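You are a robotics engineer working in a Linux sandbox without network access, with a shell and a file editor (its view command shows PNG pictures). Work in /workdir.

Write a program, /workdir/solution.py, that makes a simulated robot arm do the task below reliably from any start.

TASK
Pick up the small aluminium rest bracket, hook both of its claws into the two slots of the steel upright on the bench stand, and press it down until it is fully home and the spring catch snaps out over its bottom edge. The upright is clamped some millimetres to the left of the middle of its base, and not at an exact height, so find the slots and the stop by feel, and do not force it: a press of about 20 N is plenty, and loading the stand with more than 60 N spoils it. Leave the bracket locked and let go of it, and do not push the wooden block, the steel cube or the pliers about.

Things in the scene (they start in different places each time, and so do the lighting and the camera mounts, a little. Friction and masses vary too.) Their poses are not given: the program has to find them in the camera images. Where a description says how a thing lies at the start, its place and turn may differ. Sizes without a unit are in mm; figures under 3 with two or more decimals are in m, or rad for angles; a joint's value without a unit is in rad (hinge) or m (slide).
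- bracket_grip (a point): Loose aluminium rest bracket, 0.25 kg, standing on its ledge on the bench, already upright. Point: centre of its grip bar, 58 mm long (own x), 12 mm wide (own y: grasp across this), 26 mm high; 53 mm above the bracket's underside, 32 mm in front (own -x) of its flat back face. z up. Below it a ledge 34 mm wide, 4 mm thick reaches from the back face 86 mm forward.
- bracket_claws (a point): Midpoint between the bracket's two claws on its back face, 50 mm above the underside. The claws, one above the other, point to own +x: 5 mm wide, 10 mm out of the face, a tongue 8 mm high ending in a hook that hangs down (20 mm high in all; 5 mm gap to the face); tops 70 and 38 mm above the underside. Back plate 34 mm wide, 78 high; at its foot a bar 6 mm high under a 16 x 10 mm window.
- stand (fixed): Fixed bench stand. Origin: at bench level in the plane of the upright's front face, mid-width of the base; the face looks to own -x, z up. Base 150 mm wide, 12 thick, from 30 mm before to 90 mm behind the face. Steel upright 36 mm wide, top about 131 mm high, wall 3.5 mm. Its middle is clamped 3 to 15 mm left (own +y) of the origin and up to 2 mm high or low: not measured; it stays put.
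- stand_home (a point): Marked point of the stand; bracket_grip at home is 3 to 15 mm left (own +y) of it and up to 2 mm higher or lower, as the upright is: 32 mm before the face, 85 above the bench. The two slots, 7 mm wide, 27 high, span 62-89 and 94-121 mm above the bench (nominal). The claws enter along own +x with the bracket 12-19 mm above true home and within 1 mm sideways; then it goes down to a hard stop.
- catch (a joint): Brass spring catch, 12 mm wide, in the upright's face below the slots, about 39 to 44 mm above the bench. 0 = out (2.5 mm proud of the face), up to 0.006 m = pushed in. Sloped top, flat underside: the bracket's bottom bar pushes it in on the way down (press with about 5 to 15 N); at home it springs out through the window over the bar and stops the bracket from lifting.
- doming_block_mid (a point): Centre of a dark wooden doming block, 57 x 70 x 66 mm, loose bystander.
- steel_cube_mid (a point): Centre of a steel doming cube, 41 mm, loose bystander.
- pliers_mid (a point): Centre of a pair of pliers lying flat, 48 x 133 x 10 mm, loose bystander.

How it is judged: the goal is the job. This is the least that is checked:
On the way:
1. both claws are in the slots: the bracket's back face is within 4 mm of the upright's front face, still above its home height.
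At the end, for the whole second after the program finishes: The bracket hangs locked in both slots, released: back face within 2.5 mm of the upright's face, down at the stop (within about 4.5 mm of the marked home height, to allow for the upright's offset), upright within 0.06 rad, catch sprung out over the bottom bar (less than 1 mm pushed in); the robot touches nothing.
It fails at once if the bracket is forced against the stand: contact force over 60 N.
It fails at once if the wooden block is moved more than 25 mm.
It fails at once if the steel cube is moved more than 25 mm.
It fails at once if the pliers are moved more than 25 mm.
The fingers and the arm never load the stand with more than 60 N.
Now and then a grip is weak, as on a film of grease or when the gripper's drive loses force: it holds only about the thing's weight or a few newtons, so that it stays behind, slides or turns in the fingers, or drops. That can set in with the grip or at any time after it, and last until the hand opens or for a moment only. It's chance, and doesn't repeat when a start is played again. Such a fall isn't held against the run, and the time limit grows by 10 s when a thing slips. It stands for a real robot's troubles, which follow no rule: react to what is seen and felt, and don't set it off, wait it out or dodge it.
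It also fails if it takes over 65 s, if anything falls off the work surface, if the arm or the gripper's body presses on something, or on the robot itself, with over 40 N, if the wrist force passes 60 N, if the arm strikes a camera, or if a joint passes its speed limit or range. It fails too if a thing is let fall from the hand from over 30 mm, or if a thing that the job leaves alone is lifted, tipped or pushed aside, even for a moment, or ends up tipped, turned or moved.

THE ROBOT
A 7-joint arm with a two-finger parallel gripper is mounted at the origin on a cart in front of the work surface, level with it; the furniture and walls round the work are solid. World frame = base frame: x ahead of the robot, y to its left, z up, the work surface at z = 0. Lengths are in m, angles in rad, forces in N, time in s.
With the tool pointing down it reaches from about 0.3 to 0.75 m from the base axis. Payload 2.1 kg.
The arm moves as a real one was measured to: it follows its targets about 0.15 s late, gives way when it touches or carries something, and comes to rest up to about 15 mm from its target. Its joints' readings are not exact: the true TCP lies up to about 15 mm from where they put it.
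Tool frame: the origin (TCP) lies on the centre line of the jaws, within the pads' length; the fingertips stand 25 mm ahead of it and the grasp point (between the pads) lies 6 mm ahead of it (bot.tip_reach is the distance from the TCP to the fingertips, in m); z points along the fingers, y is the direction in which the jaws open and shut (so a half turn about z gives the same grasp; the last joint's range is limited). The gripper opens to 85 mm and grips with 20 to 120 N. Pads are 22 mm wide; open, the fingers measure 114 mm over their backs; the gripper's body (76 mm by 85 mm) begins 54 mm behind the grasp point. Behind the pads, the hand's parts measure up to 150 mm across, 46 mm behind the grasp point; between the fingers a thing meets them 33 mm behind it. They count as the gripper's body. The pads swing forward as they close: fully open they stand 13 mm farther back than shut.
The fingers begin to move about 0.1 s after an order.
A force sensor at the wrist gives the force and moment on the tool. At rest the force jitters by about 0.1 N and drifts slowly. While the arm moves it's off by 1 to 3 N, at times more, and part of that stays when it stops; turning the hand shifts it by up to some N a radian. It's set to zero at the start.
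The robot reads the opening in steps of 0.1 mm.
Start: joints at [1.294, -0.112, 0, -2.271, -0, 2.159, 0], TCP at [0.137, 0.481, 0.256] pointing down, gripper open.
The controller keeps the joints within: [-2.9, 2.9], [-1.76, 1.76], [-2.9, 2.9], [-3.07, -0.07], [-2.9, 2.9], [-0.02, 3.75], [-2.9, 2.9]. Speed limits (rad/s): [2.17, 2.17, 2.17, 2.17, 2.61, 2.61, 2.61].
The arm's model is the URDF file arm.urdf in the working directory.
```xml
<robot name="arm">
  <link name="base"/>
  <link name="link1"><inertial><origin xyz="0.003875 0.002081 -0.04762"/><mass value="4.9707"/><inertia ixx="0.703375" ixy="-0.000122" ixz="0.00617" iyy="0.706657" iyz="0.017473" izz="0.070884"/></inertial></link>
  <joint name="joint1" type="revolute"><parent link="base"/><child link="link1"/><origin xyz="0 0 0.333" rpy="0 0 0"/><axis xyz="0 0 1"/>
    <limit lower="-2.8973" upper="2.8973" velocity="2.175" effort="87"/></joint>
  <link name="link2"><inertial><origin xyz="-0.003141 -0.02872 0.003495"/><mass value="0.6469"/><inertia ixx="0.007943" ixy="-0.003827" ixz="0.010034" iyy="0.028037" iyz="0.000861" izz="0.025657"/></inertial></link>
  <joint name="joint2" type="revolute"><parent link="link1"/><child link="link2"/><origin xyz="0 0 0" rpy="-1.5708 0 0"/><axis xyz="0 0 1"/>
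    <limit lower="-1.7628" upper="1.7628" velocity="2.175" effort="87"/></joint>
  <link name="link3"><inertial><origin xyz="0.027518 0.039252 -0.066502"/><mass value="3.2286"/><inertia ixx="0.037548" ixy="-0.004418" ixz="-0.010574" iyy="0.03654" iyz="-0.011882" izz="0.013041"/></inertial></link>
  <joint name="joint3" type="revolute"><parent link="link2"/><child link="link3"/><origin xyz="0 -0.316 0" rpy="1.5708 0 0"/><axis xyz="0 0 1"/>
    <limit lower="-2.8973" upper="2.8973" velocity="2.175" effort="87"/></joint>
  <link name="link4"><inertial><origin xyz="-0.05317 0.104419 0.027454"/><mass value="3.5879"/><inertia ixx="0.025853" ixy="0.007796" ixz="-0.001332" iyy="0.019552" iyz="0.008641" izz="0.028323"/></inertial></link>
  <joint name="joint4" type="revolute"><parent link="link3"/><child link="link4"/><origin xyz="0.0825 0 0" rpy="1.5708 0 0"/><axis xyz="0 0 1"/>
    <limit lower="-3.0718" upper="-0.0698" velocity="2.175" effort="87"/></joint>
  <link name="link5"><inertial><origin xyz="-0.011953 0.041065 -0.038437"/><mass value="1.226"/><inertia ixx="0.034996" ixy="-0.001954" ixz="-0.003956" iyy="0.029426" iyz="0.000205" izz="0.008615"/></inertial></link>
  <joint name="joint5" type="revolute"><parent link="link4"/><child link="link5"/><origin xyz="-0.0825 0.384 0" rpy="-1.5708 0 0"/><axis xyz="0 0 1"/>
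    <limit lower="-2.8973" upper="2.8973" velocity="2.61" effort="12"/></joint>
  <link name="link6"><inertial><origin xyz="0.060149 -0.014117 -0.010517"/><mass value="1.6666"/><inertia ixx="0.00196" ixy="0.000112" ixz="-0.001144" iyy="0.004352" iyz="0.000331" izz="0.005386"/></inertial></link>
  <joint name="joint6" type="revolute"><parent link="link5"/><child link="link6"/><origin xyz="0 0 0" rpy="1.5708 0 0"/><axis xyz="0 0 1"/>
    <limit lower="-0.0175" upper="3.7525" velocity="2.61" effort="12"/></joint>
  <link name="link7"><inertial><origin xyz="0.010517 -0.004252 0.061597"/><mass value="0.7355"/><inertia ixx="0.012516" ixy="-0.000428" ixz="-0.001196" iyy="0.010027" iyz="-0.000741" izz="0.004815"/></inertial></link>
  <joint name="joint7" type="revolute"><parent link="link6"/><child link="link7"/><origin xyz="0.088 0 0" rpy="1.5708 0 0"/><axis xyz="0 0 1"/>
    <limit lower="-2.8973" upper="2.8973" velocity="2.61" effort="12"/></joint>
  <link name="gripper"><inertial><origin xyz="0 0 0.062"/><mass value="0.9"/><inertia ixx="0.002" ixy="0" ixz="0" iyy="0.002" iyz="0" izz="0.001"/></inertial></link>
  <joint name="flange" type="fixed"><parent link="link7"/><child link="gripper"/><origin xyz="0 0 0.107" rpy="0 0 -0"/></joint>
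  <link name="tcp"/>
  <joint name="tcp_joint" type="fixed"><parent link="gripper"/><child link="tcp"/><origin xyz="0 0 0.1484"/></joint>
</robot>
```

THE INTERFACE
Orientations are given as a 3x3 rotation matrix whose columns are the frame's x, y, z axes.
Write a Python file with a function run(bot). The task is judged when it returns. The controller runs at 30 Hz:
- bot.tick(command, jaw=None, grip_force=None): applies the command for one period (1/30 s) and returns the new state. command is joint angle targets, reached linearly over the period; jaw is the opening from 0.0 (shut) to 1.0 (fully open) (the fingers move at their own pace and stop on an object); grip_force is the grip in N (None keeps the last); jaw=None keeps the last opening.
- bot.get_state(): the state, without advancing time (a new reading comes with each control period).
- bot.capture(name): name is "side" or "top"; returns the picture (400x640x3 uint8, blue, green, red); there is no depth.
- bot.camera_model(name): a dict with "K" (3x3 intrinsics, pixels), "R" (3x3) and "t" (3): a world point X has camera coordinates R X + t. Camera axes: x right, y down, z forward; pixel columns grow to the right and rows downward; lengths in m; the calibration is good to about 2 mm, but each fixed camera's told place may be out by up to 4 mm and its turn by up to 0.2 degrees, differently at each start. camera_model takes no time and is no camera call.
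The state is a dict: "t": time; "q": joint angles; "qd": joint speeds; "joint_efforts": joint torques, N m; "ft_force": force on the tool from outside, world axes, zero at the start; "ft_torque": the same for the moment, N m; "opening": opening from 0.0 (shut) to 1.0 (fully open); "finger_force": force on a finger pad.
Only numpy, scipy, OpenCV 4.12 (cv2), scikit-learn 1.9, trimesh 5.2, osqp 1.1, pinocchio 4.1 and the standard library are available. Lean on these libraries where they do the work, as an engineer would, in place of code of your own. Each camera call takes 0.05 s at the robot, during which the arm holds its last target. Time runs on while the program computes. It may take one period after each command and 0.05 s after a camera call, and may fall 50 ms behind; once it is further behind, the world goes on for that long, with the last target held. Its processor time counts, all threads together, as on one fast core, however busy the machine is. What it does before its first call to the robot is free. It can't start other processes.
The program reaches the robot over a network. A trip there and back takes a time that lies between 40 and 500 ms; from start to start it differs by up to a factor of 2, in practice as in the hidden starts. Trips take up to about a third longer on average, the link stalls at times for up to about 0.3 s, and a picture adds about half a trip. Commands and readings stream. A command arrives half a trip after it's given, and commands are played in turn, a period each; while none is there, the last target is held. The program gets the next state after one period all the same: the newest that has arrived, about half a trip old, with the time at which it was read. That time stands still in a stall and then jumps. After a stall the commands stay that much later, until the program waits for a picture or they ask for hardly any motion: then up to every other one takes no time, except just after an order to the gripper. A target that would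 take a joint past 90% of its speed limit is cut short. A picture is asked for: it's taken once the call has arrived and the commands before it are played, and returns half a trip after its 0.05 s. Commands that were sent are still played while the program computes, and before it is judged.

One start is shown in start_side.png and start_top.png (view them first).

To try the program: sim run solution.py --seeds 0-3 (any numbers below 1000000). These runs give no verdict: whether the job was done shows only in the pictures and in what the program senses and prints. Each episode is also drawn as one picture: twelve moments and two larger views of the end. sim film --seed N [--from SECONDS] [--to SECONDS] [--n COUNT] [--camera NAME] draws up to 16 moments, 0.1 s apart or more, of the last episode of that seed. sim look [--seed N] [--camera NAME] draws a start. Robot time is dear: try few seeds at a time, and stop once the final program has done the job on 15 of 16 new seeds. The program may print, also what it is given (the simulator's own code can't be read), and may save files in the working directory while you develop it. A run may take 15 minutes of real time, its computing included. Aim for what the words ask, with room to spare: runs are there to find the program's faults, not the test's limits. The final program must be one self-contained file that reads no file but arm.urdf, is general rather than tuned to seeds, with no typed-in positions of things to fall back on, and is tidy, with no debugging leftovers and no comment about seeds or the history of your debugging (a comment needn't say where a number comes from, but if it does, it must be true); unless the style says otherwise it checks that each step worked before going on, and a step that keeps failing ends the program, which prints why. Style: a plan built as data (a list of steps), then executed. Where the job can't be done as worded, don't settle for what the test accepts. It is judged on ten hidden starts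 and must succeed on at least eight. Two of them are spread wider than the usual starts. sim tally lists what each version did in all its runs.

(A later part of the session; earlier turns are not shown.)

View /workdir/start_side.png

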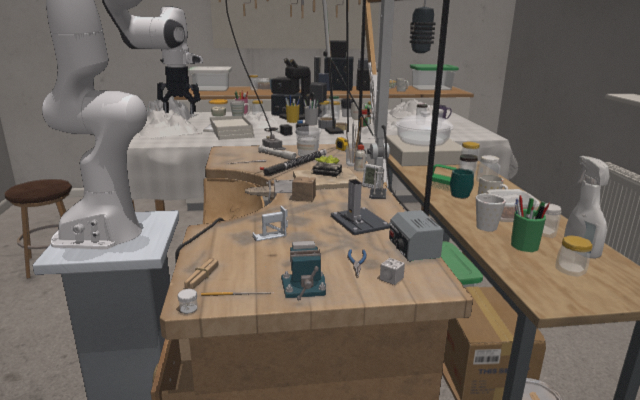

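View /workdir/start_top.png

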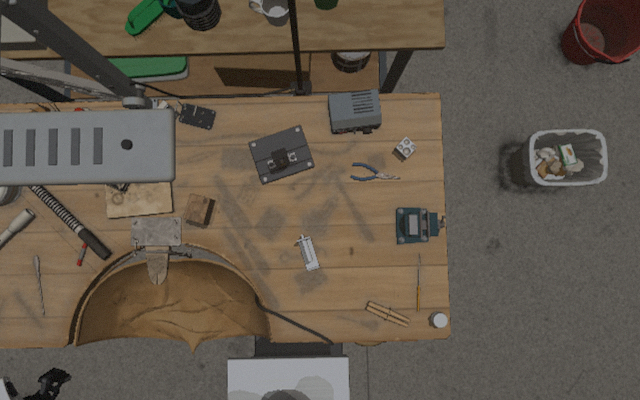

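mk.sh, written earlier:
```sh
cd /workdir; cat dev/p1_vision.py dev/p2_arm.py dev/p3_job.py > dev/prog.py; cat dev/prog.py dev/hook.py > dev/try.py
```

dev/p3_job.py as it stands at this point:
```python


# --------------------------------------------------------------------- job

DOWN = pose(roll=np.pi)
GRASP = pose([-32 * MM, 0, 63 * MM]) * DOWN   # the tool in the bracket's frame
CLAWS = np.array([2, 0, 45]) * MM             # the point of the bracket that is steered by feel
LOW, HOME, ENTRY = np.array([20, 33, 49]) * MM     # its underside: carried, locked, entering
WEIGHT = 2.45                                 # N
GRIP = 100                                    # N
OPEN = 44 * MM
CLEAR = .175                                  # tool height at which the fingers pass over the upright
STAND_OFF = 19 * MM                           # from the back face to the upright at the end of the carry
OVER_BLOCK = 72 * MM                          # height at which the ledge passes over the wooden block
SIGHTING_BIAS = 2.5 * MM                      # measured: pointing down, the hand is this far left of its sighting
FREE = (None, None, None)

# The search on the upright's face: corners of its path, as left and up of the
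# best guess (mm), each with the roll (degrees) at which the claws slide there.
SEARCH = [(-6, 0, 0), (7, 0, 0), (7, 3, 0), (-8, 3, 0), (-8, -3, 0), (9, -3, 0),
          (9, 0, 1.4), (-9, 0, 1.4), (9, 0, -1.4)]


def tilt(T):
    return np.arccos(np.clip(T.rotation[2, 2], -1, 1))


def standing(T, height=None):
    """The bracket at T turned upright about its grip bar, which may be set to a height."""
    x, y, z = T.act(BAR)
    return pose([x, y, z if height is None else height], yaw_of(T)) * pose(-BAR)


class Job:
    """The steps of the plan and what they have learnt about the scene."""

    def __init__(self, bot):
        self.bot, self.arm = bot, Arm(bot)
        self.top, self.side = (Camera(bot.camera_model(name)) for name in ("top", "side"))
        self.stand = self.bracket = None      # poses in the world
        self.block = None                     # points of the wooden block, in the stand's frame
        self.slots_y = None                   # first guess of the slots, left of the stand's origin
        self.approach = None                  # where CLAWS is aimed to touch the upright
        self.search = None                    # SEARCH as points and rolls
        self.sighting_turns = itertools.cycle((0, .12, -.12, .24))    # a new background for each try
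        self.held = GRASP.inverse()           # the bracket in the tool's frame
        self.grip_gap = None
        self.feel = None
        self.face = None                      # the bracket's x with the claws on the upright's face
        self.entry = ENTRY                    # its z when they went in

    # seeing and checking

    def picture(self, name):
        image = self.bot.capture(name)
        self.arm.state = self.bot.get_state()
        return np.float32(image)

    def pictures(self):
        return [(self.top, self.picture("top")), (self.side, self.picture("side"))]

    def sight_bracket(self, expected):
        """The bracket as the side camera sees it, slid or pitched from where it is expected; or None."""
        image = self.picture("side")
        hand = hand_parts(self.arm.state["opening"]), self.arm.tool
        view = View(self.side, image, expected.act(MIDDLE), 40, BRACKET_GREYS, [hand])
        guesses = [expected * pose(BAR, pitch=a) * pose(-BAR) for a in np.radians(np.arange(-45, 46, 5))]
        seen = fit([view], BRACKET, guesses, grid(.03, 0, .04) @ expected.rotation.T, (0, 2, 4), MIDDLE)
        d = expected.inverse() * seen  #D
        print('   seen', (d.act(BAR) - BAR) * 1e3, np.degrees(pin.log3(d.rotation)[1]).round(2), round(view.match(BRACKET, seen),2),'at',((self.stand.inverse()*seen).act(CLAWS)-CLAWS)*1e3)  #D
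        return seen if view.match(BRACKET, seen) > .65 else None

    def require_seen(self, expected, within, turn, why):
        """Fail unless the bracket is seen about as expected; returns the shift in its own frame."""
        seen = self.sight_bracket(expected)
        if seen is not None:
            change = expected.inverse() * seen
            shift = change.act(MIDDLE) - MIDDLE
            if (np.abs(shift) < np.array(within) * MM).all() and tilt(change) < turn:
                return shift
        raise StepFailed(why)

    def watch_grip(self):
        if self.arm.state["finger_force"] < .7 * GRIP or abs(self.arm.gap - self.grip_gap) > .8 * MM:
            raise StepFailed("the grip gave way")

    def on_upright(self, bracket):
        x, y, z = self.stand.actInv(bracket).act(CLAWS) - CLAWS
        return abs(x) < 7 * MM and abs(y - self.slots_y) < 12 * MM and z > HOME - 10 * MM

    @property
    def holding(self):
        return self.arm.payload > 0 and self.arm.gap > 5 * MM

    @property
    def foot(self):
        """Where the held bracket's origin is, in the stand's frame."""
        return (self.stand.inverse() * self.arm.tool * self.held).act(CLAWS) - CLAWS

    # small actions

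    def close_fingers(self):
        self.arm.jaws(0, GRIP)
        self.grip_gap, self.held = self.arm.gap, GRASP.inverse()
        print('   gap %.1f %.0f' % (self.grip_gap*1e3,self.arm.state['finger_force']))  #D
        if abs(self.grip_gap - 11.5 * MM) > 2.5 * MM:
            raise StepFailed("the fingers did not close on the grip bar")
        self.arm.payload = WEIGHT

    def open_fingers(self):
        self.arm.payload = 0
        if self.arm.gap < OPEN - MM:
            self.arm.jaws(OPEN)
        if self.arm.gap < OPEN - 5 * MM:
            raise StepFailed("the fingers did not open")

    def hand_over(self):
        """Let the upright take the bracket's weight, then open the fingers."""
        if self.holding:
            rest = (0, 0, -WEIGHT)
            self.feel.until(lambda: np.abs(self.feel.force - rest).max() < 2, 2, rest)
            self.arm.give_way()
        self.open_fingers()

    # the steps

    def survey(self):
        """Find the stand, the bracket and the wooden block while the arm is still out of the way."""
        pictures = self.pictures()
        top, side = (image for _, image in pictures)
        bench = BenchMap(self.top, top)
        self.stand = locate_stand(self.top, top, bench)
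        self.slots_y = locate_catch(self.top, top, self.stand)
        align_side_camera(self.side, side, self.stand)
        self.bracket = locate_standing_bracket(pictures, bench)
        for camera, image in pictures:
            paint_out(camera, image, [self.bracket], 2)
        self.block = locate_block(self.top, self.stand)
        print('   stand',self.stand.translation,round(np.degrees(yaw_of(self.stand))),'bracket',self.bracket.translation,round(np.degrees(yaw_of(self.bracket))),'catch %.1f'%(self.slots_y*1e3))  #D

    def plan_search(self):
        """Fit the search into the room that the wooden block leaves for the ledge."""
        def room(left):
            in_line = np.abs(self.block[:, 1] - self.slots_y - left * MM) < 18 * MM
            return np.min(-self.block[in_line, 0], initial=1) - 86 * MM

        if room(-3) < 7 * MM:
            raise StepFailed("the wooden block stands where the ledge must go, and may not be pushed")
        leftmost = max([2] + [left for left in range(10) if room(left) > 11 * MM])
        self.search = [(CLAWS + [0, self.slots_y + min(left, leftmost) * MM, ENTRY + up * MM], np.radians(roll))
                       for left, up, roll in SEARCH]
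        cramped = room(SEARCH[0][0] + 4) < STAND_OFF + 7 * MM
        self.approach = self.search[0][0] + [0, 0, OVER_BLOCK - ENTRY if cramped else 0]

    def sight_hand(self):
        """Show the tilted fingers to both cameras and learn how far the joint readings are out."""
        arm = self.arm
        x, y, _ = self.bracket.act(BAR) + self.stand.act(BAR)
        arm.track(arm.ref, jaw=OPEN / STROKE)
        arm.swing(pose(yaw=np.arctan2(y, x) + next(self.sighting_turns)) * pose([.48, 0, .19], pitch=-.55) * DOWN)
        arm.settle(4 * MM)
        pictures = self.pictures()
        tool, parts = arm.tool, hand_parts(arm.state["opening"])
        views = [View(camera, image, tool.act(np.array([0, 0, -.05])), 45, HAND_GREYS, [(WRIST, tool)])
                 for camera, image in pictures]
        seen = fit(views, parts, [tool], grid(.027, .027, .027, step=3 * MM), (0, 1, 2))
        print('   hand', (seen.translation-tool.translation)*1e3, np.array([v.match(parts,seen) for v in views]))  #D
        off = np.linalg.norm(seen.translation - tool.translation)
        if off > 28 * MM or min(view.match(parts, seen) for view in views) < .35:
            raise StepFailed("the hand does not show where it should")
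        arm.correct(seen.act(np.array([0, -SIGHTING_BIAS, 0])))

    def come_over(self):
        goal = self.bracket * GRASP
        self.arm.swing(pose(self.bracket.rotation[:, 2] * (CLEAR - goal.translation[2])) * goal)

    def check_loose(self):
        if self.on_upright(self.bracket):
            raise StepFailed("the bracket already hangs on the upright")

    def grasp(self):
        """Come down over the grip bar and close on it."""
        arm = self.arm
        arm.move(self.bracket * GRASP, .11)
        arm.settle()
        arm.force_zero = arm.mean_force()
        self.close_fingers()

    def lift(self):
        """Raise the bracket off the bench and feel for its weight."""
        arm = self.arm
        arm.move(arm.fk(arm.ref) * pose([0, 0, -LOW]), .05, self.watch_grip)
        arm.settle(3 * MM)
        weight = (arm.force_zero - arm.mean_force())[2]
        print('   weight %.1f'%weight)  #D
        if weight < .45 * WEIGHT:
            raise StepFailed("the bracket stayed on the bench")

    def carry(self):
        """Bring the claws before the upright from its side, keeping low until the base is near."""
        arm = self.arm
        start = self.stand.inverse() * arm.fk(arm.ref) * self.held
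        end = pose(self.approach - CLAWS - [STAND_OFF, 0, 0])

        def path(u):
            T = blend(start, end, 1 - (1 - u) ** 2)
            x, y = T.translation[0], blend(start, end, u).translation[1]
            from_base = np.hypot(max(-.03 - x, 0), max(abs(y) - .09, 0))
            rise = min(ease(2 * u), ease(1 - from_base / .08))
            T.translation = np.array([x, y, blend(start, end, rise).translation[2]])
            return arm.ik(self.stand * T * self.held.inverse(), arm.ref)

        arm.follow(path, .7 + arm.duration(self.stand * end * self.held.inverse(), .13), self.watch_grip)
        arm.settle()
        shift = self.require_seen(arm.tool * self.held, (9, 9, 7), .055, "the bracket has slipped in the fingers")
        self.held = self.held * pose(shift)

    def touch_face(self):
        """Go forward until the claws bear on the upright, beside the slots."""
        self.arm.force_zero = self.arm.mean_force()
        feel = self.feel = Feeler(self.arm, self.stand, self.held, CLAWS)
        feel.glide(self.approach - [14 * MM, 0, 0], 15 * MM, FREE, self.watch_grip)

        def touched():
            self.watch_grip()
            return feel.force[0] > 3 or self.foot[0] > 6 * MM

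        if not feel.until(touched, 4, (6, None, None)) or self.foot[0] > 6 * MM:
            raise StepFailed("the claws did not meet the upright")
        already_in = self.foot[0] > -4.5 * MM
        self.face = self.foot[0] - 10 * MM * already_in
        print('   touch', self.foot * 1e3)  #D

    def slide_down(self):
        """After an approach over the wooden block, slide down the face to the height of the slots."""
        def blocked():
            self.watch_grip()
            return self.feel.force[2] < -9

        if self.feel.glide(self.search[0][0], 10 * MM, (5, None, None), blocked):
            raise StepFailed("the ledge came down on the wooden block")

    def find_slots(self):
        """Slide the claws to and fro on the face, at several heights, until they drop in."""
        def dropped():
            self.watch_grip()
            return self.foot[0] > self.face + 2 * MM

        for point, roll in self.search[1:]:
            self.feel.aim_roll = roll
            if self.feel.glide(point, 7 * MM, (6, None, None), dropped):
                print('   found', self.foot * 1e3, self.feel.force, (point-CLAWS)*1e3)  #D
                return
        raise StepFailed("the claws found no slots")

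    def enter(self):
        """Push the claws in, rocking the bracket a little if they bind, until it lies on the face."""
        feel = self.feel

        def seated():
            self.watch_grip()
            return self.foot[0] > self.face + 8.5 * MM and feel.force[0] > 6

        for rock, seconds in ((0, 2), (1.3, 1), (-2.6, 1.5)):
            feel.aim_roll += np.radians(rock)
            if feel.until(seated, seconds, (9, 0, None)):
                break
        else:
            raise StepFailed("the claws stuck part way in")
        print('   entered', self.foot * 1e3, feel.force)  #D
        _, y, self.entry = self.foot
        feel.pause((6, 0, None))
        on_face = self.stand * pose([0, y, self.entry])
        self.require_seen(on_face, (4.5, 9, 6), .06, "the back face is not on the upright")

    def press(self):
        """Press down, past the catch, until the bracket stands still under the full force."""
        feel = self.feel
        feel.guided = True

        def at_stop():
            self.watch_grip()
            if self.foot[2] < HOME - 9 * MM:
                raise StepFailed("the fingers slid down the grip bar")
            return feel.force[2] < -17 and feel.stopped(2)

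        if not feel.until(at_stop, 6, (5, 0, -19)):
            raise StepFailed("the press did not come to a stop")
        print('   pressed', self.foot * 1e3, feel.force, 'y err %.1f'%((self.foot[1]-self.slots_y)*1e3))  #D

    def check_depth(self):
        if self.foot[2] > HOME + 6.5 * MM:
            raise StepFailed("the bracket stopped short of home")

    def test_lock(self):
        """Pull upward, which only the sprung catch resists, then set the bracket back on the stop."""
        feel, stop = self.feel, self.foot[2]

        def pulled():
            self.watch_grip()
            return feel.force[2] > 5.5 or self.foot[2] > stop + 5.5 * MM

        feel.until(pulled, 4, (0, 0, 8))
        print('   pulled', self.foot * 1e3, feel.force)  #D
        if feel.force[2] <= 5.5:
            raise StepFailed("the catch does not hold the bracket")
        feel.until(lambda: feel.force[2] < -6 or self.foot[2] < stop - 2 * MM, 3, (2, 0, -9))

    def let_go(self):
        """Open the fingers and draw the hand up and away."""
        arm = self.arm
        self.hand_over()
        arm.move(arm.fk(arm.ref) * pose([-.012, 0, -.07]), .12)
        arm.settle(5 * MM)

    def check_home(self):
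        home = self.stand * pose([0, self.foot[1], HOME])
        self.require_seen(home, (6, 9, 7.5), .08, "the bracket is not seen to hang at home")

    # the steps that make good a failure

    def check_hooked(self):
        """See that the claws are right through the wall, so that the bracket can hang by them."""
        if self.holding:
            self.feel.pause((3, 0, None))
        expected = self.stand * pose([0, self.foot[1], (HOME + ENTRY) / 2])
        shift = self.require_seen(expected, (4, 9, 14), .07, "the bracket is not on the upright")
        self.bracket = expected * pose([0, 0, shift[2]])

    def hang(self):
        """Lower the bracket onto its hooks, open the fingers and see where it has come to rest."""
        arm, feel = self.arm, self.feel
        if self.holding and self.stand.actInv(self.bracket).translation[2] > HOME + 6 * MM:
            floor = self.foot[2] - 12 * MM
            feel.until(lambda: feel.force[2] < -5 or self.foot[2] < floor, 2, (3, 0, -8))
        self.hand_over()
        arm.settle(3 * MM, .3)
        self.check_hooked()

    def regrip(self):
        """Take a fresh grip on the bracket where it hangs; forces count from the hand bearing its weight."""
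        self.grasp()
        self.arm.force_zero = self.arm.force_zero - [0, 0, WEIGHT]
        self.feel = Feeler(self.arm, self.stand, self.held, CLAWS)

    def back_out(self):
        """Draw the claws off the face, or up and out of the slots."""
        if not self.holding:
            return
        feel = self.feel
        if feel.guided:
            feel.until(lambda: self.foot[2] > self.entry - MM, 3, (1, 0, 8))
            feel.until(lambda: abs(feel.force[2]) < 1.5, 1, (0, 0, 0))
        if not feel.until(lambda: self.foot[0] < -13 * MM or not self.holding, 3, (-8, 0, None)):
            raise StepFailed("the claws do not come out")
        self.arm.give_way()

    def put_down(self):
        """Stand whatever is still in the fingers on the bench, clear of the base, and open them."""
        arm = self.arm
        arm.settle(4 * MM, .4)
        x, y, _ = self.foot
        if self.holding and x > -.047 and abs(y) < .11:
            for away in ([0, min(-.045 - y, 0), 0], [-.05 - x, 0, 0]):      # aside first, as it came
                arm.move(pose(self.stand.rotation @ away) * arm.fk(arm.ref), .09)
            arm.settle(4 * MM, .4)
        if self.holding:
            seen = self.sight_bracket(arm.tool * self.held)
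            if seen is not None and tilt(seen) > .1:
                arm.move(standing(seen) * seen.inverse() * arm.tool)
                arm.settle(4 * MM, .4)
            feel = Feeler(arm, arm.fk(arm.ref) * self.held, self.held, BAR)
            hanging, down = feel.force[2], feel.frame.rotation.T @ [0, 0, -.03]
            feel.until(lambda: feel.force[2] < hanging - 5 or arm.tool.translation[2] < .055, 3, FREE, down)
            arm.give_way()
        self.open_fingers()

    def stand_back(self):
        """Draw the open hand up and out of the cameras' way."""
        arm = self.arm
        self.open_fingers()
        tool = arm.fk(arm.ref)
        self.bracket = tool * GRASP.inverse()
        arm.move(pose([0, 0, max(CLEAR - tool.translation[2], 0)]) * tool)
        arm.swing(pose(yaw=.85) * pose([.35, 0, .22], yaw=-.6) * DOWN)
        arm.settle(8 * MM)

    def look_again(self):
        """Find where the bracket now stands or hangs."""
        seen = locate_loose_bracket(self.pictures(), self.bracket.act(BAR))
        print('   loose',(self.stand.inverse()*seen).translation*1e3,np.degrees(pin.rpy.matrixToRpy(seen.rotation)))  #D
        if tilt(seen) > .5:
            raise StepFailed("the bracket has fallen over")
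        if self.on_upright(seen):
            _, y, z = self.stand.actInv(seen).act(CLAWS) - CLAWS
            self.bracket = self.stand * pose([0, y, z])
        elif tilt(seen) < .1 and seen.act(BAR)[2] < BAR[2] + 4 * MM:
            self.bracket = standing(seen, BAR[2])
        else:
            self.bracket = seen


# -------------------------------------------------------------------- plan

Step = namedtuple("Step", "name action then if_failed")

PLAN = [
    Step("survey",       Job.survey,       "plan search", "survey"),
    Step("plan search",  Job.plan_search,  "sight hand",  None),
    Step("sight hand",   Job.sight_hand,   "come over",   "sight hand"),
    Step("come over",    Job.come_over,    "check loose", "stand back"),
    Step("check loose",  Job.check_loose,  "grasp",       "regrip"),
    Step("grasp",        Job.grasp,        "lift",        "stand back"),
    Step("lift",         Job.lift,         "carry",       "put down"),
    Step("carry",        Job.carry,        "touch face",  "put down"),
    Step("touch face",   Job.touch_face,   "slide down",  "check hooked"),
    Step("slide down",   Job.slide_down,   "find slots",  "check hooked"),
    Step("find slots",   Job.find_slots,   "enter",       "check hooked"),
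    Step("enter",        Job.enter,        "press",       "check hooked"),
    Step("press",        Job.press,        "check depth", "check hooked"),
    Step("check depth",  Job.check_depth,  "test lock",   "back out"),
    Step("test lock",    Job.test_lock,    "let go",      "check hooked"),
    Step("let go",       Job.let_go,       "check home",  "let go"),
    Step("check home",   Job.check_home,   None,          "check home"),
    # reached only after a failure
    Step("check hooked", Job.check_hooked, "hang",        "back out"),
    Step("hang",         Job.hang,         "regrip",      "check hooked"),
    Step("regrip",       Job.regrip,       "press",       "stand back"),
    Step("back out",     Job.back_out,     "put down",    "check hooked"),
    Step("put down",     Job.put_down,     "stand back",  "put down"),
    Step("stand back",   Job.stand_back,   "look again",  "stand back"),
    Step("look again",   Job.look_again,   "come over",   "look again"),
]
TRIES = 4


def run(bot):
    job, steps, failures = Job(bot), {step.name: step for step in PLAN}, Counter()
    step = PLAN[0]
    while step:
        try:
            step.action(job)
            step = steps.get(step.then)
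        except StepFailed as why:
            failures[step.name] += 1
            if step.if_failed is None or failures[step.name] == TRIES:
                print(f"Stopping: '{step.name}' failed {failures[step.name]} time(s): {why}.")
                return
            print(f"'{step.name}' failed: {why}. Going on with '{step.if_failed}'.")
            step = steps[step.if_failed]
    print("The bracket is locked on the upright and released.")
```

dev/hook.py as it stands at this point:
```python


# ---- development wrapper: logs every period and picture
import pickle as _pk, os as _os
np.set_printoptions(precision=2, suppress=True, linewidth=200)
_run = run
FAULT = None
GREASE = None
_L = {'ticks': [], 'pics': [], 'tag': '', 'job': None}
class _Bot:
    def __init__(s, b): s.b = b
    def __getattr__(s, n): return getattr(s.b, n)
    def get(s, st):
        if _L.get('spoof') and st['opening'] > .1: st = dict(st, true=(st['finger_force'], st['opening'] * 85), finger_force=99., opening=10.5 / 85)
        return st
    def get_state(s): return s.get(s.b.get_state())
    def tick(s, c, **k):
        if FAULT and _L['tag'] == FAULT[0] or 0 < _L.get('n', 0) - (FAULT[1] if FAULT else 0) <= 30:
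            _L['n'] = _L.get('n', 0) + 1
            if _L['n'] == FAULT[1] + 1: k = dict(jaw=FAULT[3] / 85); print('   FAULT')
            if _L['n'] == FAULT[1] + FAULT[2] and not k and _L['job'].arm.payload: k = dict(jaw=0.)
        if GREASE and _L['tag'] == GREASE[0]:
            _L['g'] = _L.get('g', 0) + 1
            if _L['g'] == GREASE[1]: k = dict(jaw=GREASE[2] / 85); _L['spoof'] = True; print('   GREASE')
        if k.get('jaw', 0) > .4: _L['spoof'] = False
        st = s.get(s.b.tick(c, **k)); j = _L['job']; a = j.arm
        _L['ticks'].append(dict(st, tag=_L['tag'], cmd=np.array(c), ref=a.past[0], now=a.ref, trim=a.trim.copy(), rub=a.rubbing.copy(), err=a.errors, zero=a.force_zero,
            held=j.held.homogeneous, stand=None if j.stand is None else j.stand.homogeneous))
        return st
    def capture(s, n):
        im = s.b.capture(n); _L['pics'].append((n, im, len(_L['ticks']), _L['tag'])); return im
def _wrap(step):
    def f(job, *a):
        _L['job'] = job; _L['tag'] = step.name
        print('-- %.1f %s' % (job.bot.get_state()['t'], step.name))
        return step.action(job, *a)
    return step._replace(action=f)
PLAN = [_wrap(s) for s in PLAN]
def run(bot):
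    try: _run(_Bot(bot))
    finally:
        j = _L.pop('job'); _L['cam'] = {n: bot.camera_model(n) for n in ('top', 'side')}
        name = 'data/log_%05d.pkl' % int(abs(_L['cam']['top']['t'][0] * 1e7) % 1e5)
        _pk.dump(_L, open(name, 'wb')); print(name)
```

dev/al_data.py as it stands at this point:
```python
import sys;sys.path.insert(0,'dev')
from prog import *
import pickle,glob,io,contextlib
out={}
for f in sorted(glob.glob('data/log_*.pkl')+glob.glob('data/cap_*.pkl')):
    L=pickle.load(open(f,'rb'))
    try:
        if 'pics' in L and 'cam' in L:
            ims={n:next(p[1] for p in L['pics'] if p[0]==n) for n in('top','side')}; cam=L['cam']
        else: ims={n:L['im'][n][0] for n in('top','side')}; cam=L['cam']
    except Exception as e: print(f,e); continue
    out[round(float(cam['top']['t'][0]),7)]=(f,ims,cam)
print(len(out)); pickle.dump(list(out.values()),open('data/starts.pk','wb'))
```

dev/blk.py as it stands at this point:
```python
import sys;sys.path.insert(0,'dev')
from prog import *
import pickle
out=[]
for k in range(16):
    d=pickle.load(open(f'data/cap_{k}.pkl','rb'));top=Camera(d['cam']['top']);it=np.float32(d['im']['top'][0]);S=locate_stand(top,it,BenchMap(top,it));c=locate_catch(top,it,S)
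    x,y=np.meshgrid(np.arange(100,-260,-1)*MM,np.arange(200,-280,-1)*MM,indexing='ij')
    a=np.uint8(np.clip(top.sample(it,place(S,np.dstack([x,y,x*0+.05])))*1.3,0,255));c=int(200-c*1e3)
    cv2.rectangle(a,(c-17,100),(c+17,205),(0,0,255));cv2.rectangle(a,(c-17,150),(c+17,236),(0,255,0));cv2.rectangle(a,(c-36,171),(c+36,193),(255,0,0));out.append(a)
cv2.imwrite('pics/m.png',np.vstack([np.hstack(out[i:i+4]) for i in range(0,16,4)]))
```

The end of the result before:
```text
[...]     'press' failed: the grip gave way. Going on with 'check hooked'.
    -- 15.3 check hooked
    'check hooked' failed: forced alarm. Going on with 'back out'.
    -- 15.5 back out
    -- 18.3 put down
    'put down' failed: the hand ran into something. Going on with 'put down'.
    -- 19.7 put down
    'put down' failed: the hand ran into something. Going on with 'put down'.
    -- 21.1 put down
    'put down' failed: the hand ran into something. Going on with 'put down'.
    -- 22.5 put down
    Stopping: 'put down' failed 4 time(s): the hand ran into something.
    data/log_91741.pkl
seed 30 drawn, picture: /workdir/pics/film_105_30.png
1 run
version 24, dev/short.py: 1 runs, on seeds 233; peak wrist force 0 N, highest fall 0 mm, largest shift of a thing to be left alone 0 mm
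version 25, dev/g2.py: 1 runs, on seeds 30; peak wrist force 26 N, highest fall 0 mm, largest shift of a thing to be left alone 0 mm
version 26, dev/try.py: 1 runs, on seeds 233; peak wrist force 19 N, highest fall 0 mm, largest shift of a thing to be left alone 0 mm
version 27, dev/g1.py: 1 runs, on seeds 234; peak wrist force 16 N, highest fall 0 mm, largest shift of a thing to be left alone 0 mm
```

```bash
cd /workdir && sed -i 's/Job.put_down,     "stand back",  "put down")/Job.put_down,     "stand back",  "stand back")/' dev/p3_job.py && sh dev/mk.sh
sed "s/^FAULT = None/FAULT = ('press', 12, 99, 30)/; s/^        expected = self.stand \* pose(\[0, self.foot\[1\], (HOME + ENTRY) \/ 2\])/        raise StepFailed('forced alarm')/" dev/try.py > dev/g2.py
sim run dev/g2.py --seeds 30 | sed -n '1,2p;24,80p'; sim tally | tail -1
```

```text
seed 30: ran (45.21 s, 1.53 s of it while the program computed)
  peaks (forces smoothed over 0.04 s; joint_speed as a share of its limit): {'wrist_N': 19.89, 'joint_speed': 0.51}
    -- 14.4 grasp
       gap 10.6 98
    -- 16.7 lift
       weight 2.1
    -- 17.9 carry
       seen [-2.45 -0.    0.47] 0.32 0.96 at [-20.63   6.46  49.32]
    -- 21.2 touch face
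       touch [-9.66  5.67 48.61]
    -- 22.6 slide down
    -- 22.7 find slots
       found [-6.67 10.45 48.84] [0.95 0.42 0.14] [ 0.  18.5 49. ]
    -- 23.6 enter
       entered [ 0.58 11.22 49.12] [ 6.06 -0.07 -0.62]
       seen [ 1.07 -0.    0.15] 0.69 0.95 at [ 0.97 11.22 48.85]
    -- 24.8 press
       FAULT
    'press' failed: the grip gave way. Going on with 'check hooked'.
    -- 25.4 check hooked
    'check hooked' failed: forced alarm. Going on with 'back out'.
    -- 25.6 back out
    -- 28.7 put down
    'put down' failed: the hand ran into something. Going on with 'stand back'.
    -- 29.9 stand back
    -- 33.0 look again
       loose [-0.16 12.91 42.21] [ 1.05 -0.16  1.97]
    -- 33.7 come over
    -- 35.7 check loose
    'check loose' failed: the bracket already hangs on the upright. Going on with 'regrip'.
    -- 35.7 regrip
       gap 10.6 97
    -- 37.6 press
       pressed [ 1.36 11.18 33.5 ] [  4.87   0.09 -17.08] y err -0.3
    -- 39.6 check depth
    -- 39.6 test lock
       pulled [ 1.73 11.06 35.81] [ 0.16 -0.09  5.53]
    -- 41.5 let go
    -- 43.7 check home
       seen [-0.03 -0.    0.9 ] -0.91 0.95 at [ 0.09 11.28 34.44]
    The bracket is locked on the upright and released.
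    data/log_91741.pkl
seed 30 drawn, picture: /workdir/pics/film_106_30.png
1 run
version 28, dev/g2.py: 1 runs, on seeds 30; peak wrist force 20 N, highest fall 1 mm, largest shift of a thing to be left alone 0 mm
```

```bash
cd /workdir && grep -v '#D$' dev/prog.py > solution.py && cat > dev/blk4.py <<'E'
import sys;sys.path.insert(0,'dev')
from prog import *
import pickle,io,contextlib,glob
cams=[c['top'] for _,_,c in pickle.load(open('data/starts.pk','rb'))]
mid=np.mean([Camera(c).centre for c in cams],0); cam=min(cams,key=lambda c:np.linalg.norm(Camera(c).centre-mid))
out=[];sc=[]
for f in sorted(glob.glob('looks/top_*.png')):
    im=cv2.imread(f); im=np.float32(cv2.resize(im,(640,400),interpolation=cv2.INTER_AREA)); top=Camera(cam); top.empty=im
    try: S=locate_stand(top,im,BenchMap(top,im))
    except StepFailed as e: print(f,e); continue
    o=io.StringIO()
    with contextlib.redirect_stdout(o): P=locate_block(top,S)
    s=float(o.getvalue().split()[1]); sc.append(s); sy=locate_catch(top,im,S)
    x,y=np.meshgrid(np.arange(10,-240,-1.7)*MM,np.arange(190,-60,-1.7)*MM,indexing='ij')
    a=np.uint8(np.clip(top.sample(im,place(S,np.dstack([x,y,x*0+.066])))*1.3,0,255));c=int((190-sy*1000)/1.7)
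    cv2.rectangle(a,(c-10,6),(c+10,62),(0,0,255));cv2.putText(a,'%s %.2f'%(f[10:13],s),(2,12),0,.45,(0,255,255))
    if len(P):cv2.polylines(a,[cv2.convexHull(np.int32(np.round(np.c_[190-P[:,1]*1e3,10-P[:,0]*1e3]/1.7)))],True,(0,255,0))
    out.append(a)
print(sorted(sc))
out+=[out[0]*0]*(-len(out)%11)
cv2.imwrite('pics/m.png',np.vstack([np.hstack(out[i:i+11]) for i in range(0,len(out),11)]))
E
python3 dev/blk4.py
```

View /workdir/pics/m.png

```text
[0.0, 0.0, 0.0, 0.0, 0.0, 0.0, 0.01, 0.01, 0.01, 0.01, 0.01, 0.02, 0.02, 0.02, 0.02, 0.02, 0.02, 0.02, 0.02, 0.02, 0.02, 0.02, 0.02, 0.02, 0.02, 0.02, 0.02, 0.03, 0.03, 0.03, 0.03, 0.03, 0.03, 0.03, 0.03, 0.03, 0.03, 0.03, 0.03, 0.03, 0.03, 0.03, 0.03, 0.03, 0.03, 0.03, 0.03, 0.04, 0.04, 0.04, 0.04, 0.04, 0.04, 0.04, 0.04, 0.05, 0.05, 0.05, 0.05, 0.06, 0.06, 0.06, 0.07, 0.07, 0.08, 0.08, 0.1, 0.12, 0.13, 0.16, 0.17, 0.25, 0.38, 0.44, 0.45, 0.47, 0.48, 0.49, 0.5, 0.52, 0.53, 0.59, 0.6, 0.61, 0.69, 0.7, 0.72]
```

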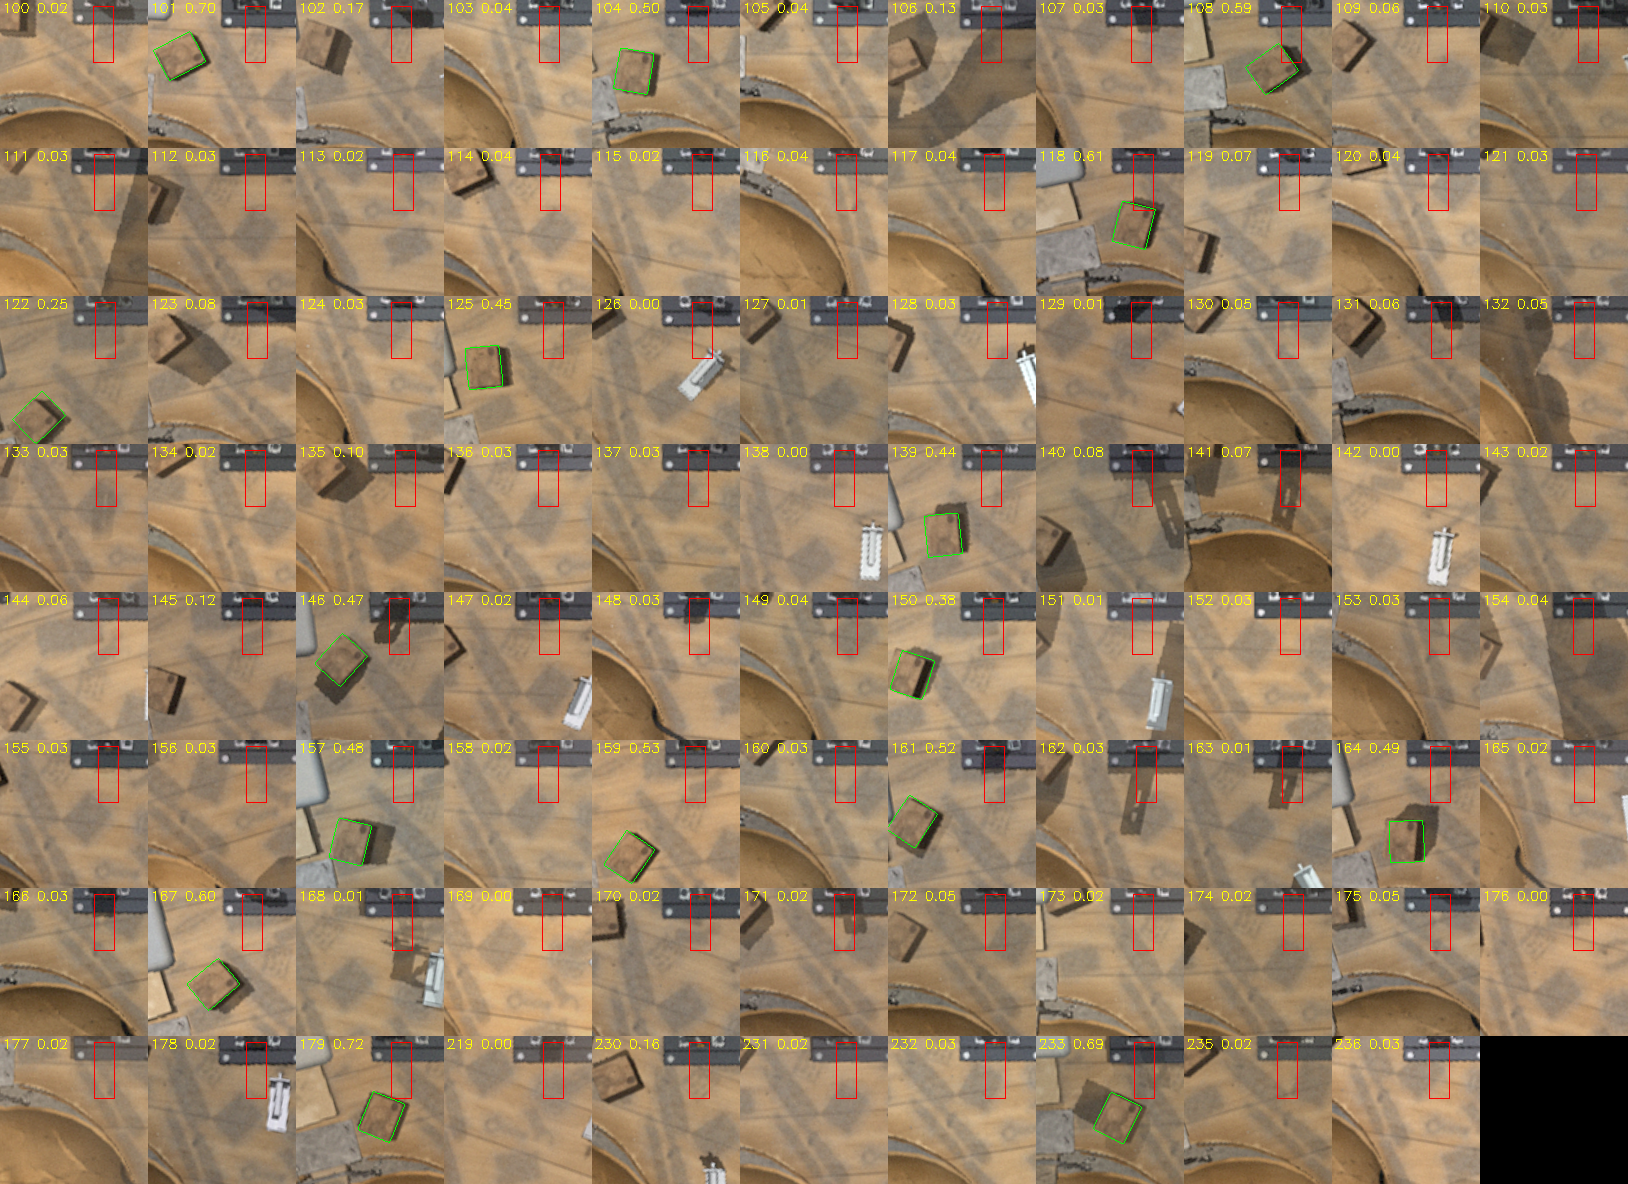

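```bash
cd /workdir && awk 'length>120' solution.py; grep -n '#D\|print' solution.py; sed -n '/^# -* job/,$p' solution.py | sed -n 1,20p; sim run solution.py --seeds 240-247 | grep -v 'drawn\|printed:'; sim tally | tail -1
```

```text
334:    """Points of the wooden block's footprint, in the stand's frame, if it stands near the front; else none.
1042:                print(f"Stopping: '{step.name}' failed {failures[step.name]} time(s): {why}.")
1044:            print(f"'{step.name}' failed: {why}. Going on with '{step.if_failed}'.")
1046:    print("The bracket is locked on the upright and released.")
# --------------------------------------------------------------------- job

DOWN = pose(roll=np.pi)
GRASP = pose([-32 * MM, 0, 63 * MM]) * DOWN   # the tool in the bracket's frame
CLAWS = np.array([2, 0, 45]) * MM             # the point of the bracket that is steered by feel
LOW, HOME, ENTRY = np.array([20, 33, 49]) * MM     # its underside: carried, locked, entering
WEIGHT = 2.45                                 # N
GRIP = 100                                    # N
OPEN = 44 * MM
CLEAR = .175                                  # tool height at which the fingers pass over the upright
STAND_OFF = 19 * MM                           # from the back face to the upright at the end of the carry
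OVER_BLOCK = 72 * MM                          # height at which the ledge passes over the wooden block
SIGHTING_BIAS = 2.5 * MM                      # measured: pointing down, the hand is this far left of its sighting
FREE = (None, None, None)

# The search on the upright's face: corners of its path, as left and up of the
# best guess (mm), each with the roll (degrees) at which the claws slide there.
SEARCH = [(-6, 0, 0), (7, 0, 0), (7, 3, 0), (-8, 3, 0), (-8, -3, 0), (9, -3, 0),
          (9, 0, 1.4), (-9, 0, 1.4), (9, 0, -1.4)]

seed 240: ran (25.19 s, 0.63 s of it while the program computed)
  peaks (forces smoothed over 0.04 s; joint_speed as a share of its limit): {'wrist_N': 16.31, 'joint_speed': 0.53}
    The bracket is locked on the upright and released.
seed 241: ran (23.82 s, 0.7 s of it while the program computed)
  peaks (forces smoothed over 0.04 s; joint_speed as a share of its limit): {'wrist_N': 15.77, 'joint_speed': 0.5}
    The bracket is locked on the upright and released.
seed 242: ran (24.07 s, 0.57 s of it while the program computed)
  peaks (forces smoothed over 0.04 s; joint_speed as a share of its limit): {'wrist_N': 15.31, 'joint_speed': 0.54}
    The bracket is locked on the upright and released.
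seed 243: ran (23.52 s, 0.61 s of it while the program computed)
  peaks (forces smoothed over 0.04 s; joint_speed as a share of its limit): {'wrist_N': 15.37, 'joint_speed': 0.51}
    The bracket is locked on the upright and released.
seed 244: ran (26.19 s, 0.43 s of it while the program computed)
  peaks (forces smoothed over 0.04 s; joint_speed as a share of its limit): {'wrist_N': 15.16, 'joint_speed': 0.53}
    The bracket is locked on the upright and released.
seed 245: ran (23.63 s, 0.62 s of it while the program computed)
  peaks (forces smoothed over 0.04 s; joint_speed as a share of its limit): {'wrist_N': 15.59, 'joint_speed': 0.51}
    The bracket is locked on the upright and released.
seed 246: ran (56.53 s, 2.0 s of it while the program computed)
  peaks (forces smoothed over 0.04 s; joint_speed as a share of its limit): {'wrist_N': 16.59, 'joint_speed': 0.51}
    'lift' failed: the grip gave way. Going on with 'put down'.
    'carry' failed: the grip gave way. Going on with 'put down'.
    'carry' failed: the grip gave way. Going on with 'put down'.
    The bracket is locked on the upright and released.
seed 247: ran (23.74 s, 0.56 s of it while the program computed)
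  peaks (forces smoothed over 0.04 s; joint_speed as a share of its limit): {'wrist_N': 15.64, 'joint_speed': 0.52}
    The bracket is locked on the upright and released.
8 run
version 29, solution.py as it stands: 8 runs, on seeds 240-247; peak wrist force 17 N, highest fall 0 mm, largest shift of a thing to be left alone 0 mm
```

```bash
cd /workdir && cp $(ls -t pics/film_*_246.png | head -1) pics/a.png; sim run solution.py --seeds 248-255 | grep -v 'drawn\|printed:'; sim tally | tail -1
```

View /workdir/pics/a.png

```text
seed 248: ran (40.73 s, 1.2 s of it while the program computed)
  peaks (forces smoothed over 0.04 s; joint_speed as a share of its limit): {'wrist_N': 15.96, 'joint_speed': 0.53}
    'touch face' failed: the grip gave way. Going on with 'check hooked'.
    'check hooked' failed: the bracket is not on the upright. Going on with 'back out'.
    The bracket is locked on the upright and released.
seed 249: ran (23.0 s, 0.56 s of it while the program computed)
  peaks (forces smoothed over 0.04 s; joint_speed as a share of its limit): {'wrist_N': 15.09, 'joint_speed': 0.51}
    The bracket is locked on the upright and released.
seed 250: ran (24.02 s, 0.69 s of it while the program computed)
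  peaks (forces smoothed over 0.04 s; joint_speed as a share of its limit): {'wrist_N': 17.52, 'joint_speed': 0.52}
    The bracket is locked on the upright and released.
seed 251: ran (24.28 s, 0.53 s of it while the program computed)
  peaks (forces smoothed over 0.04 s; joint_speed as a share of its limit): {'wrist_N': 15.73, 'joint_speed': 0.51}
    The bracket is locked on the upright and released.
seed 252: ran (24.05 s, 0.52 s of it while the program computed)
  peaks (forces smoothed over 0.04 s; joint_speed as a share of its limit): {'wrist_N': 15.59, 'joint_speed': 0.53}
    The bracket is locked on the upright and released.
seed 253: ran (24.25 s, 0.4 s of it while the program computed)
  peaks (forces smoothed over 0.04 s; joint_speed as a share of its limit): {'wrist_N': 15.86, 'joint_speed': 0.54}
    The bracket is locked on the upright and released.
seed 254: ran (22.61 s, 0.56 s of it while the program computed)
  peaks (forces smoothed over 0.04 s; joint_speed as a share of its limit): {'wrist_N': 16.04, 'joint_speed': 0.52}
    The bracket is locked on the upright and released.
seed 255: ran (23.1 s, 0.37 s of it while the program computed)
  peaks (forces smoothed over 0.04 s; joint_speed as a share of its limit): {'wrist_N': 15.93, 'joint_speed': 0.53}
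    The bracket is locked on the upright and released.
8 run
version 29, solution.py as it stands: 16 runs, on seeds 240-255; peak wrist force 18 N, highest fall 0 mm, largest shift of a thing to be left alone 0 mm
```

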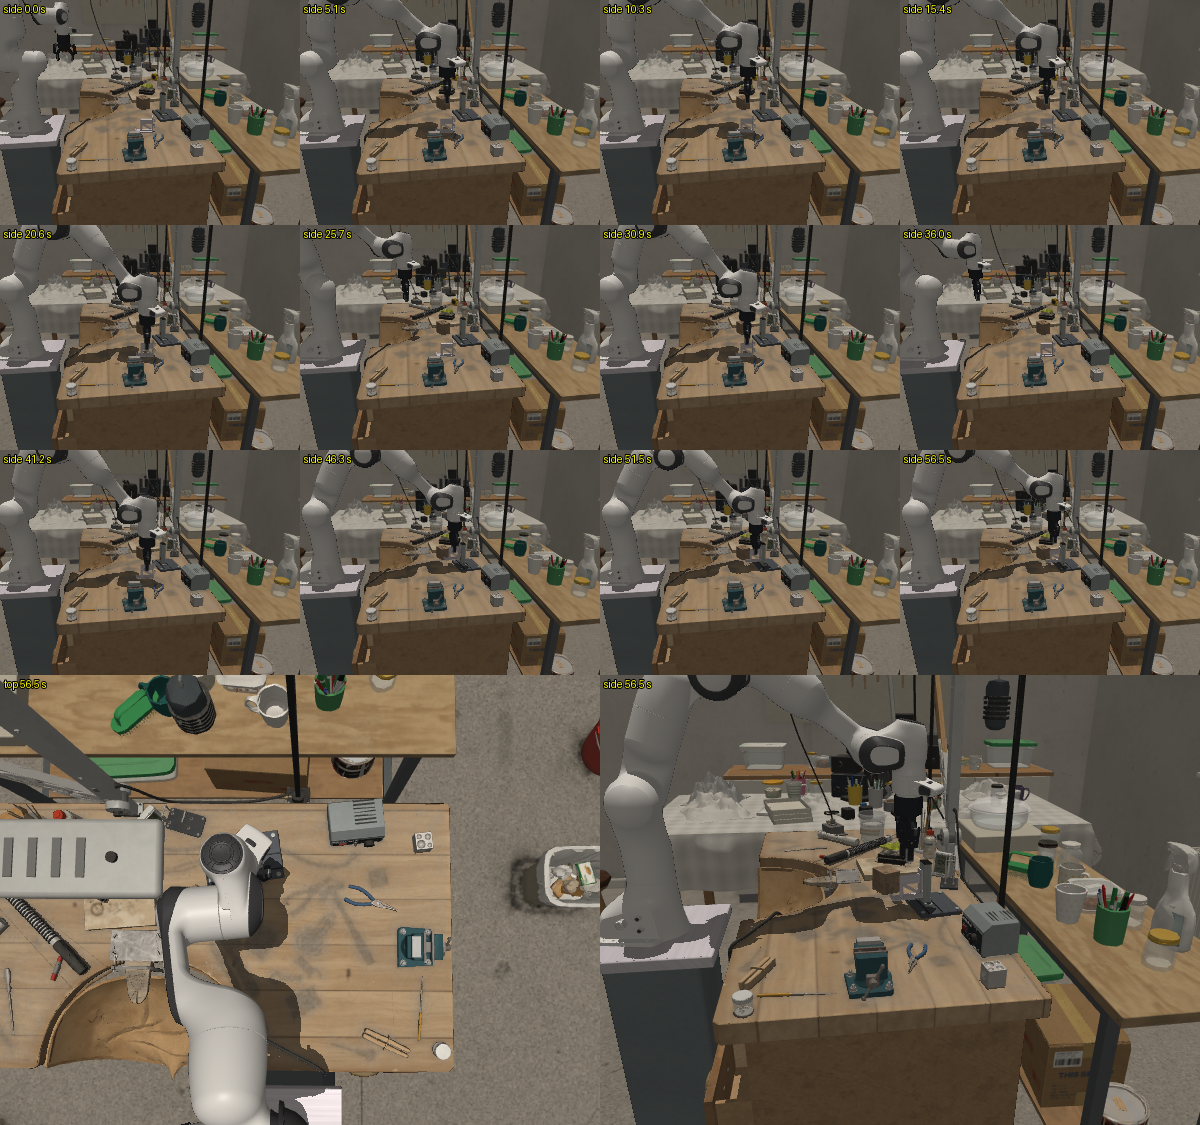

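```bash
cd /workdir && grep -n -i 'seed\|debug\|todo\|pickle\|open(' solution.py; sed -n '/^class Job/,$p' solution.py | sed -n '80,215p'; sim tally | tail -1
```

```text

    def hand_over(self):
        """Let the upright take the bracket's weight, then open the fingers."""
        if self.holding:
            rest = (0, 0, -WEIGHT)
            self.feel.until(lambda: np.abs(self.feel.force - rest).max() < 2, 2, rest)
            self.arm.give_way()
        self.open_fingers()

    # the steps

    def survey(self):
        """Find the stand, the bracket and the wooden block while the arm is still out of the way."""
        pictures = self.pictures()
        top, side = (image for _, image in pictures)
        bench = BenchMap(self.top, top)
        self.stand = locate_stand(self.top, top, bench)
        self.slots_y = locate_catch(self.top, top, self.stand)
        align_side_camera(self.side, side, self.stand)
        self.bracket = locate_standing_bracket(pictures, bench)
        for camera, image in pictures:
            paint_out(camera, image, [self.bracket], 2)
        self.block = locate_block(self.top, self.stand)

    def plan_search(self):
        """Fit the search into the room that the wooden block leaves for the ledge."""
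        def room(left):
            in_line = np.abs(self.block[:, 1] - self.slots_y - left * MM) < 18 * MM
            return np.min(-self.block[in_line, 0], initial=1) - 86 * MM

        if room(-3) < 7 * MM:
            raise StepFailed("the wooden block stands where the ledge must go, and may not be pushed")
        leftmost = max([2] + [left for left in range(10) if room(left) > 11 * MM])
        self.search = [(CLAWS + [0, self.slots_y + min(left, leftmost) * MM, ENTRY + up * MM], np.radians(roll))
                       for left, up, roll in SEARCH]
        cramped = room(SEARCH[0][0] + 4) < STAND_OFF + 7 * MM
        self.approach = self.search[0][0] + [0, 0, OVER_BLOCK - ENTRY if cramped else 0]

    def sight_hand(self):
        """Show the tilted fingers to both cameras and learn how far the joint readings are out."""
        arm = self.arm
        x, y, _ = self.bracket.act(BAR) + self.stand.act(BAR)
        arm.track(arm.ref, jaw=OPEN / STROKE)
        arm.swing(pose(yaw=np.arctan2(y, x) + next(self.sighting_turns)) * pose([.48, 0, .19], pitch=-.55) * DOWN)
        arm.settle(4 * MM)
        pictures = self.pictures()
        tool, parts = arm.tool, hand_parts(arm.state["opening"])
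        views = [View(camera, image, tool.act(np.array([0, 0, -.05])), 45, HAND_GREYS, [(WRIST, tool)])
                 for camera, image in pictures]
        seen = fit(views, parts, [tool], grid(.027, .027, .027, step=3 * MM), (0, 1, 2))
        off = np.linalg.norm(seen.translation - tool.translation)
        if off > 28 * MM or min(view.match(parts, seen) for view in views) < .35:
            raise StepFailed("the hand does not show where it should")
        arm.correct(seen.act(np.array([0, -SIGHTING_BIAS, 0])))

    def come_over(self):
        goal = self.bracket * GRASP
        self.arm.swing(pose(self.bracket.rotation[:, 2] * (CLEAR - goal.translation[2])) * goal)

    def check_loose(self):
        if self.on_upright(self.bracket):
            raise StepFailed("the bracket already hangs on the upright")

    def grasp(self):
        """Come down over the grip bar and close on it."""
        arm = self.arm
        arm.move(self.bracket * GRASP, .11)
        arm.settle()
        arm.force_zero = arm.mean_force()
        self.close_fingers()

    def lift(self):
        """Raise the bracket off the bench and feel for its weight."""
        arm = self.arm
        arm.move(arm.fk(arm.ref) * pose([0, 0, -LOW]), .05, self.watch_grip)
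        arm.settle(3 * MM)
        weight = (arm.force_zero - arm.mean_force())[2]
        if weight < .45 * WEIGHT:
            raise StepFailed("the bracket stayed on the bench")

    def carry(self):
        """Bring the claws before the upright from its side, keeping low until the base is near."""
        arm = self.arm
        start = self.stand.inverse() * arm.fk(arm.ref) * self.held
        end = pose(self.approach - CLAWS - [STAND_OFF, 0, 0])

        def path(u):
            T = blend(start, end, 1 - (1 - u) ** 2)
            x, y = T.translation[0], blend(start, end, u).translation[1]
            from_base = np.hypot(max(-.03 - x, 0), max(abs(y) - .09, 0))
            rise = min(ease(2 * u), ease(1 - from_base / .08))
            T.translation = np.array([x, y, blend(start, end, rise).translation[2]])
            return arm.ik(self.stand * T * self.held.inverse(), arm.ref)

        arm.follow(path, .7 + arm.duration(self.stand * end * self.held.inverse(), .13), self.watch_grip)
        arm.settle()
        shift = self.require_seen(arm.tool * self.held, (9, 9, 7), .055, "the bracket has slipped in the fingers")
        self.held = self.held * pose(shift)

    def touch_face(self):
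        """Go forward until the claws bear on the upright, beside the slots."""
        self.arm.force_zero = self.arm.mean_force()
        feel = self.feel = Feeler(self.arm, self.stand, self.held, CLAWS)
        feel.glide(self.approach - [14 * MM, 0, 0], 15 * MM, FREE, self.watch_grip)

        def touched():
            self.watch_grip()
            return feel.force[0] > 3 or self.foot[0] > 6 * MM

        if not feel.until(touched, 4, (6, None, None)) or self.foot[0] > 6 * MM:
            raise StepFailed("the claws did not meet the upright")
        already_in = self.foot[0] > -4.5 * MM
        self.face = self.foot[0] - 10 * MM * already_in

    def slide_down(self):
        """After an approach over the wooden block, slide down the face to the height of the slots."""
        def blocked():
            self.watch_grip()
            return self.feel.force[2] < -9

        if self.feel.glide(self.search[0][0], 10 * MM, (5, None, None), blocked):
            raise StepFailed("the ledge came down on the wooden block")

    def find_slots(self):
        """Slide the claws to and fro on the face, at several heights, until they drop in."""
        def dropped():
            self.watch_grip()
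            return self.foot[0] > self.face + 2 * MM

        for point, roll in self.search[1:]:
            self.feel.aim_roll = roll
            if self.feel.glide(point, 7 * MM, (6, None, None), dropped):
                return
        raise StepFailed("the claws found no slots")

    def enter(self):
version 29, solution.py as it stands: 16 runs, on seeds 240-255; peak wrist force 18 N, highest fall 0 mm, largest shift of a thing to be left alone 0 mm
```

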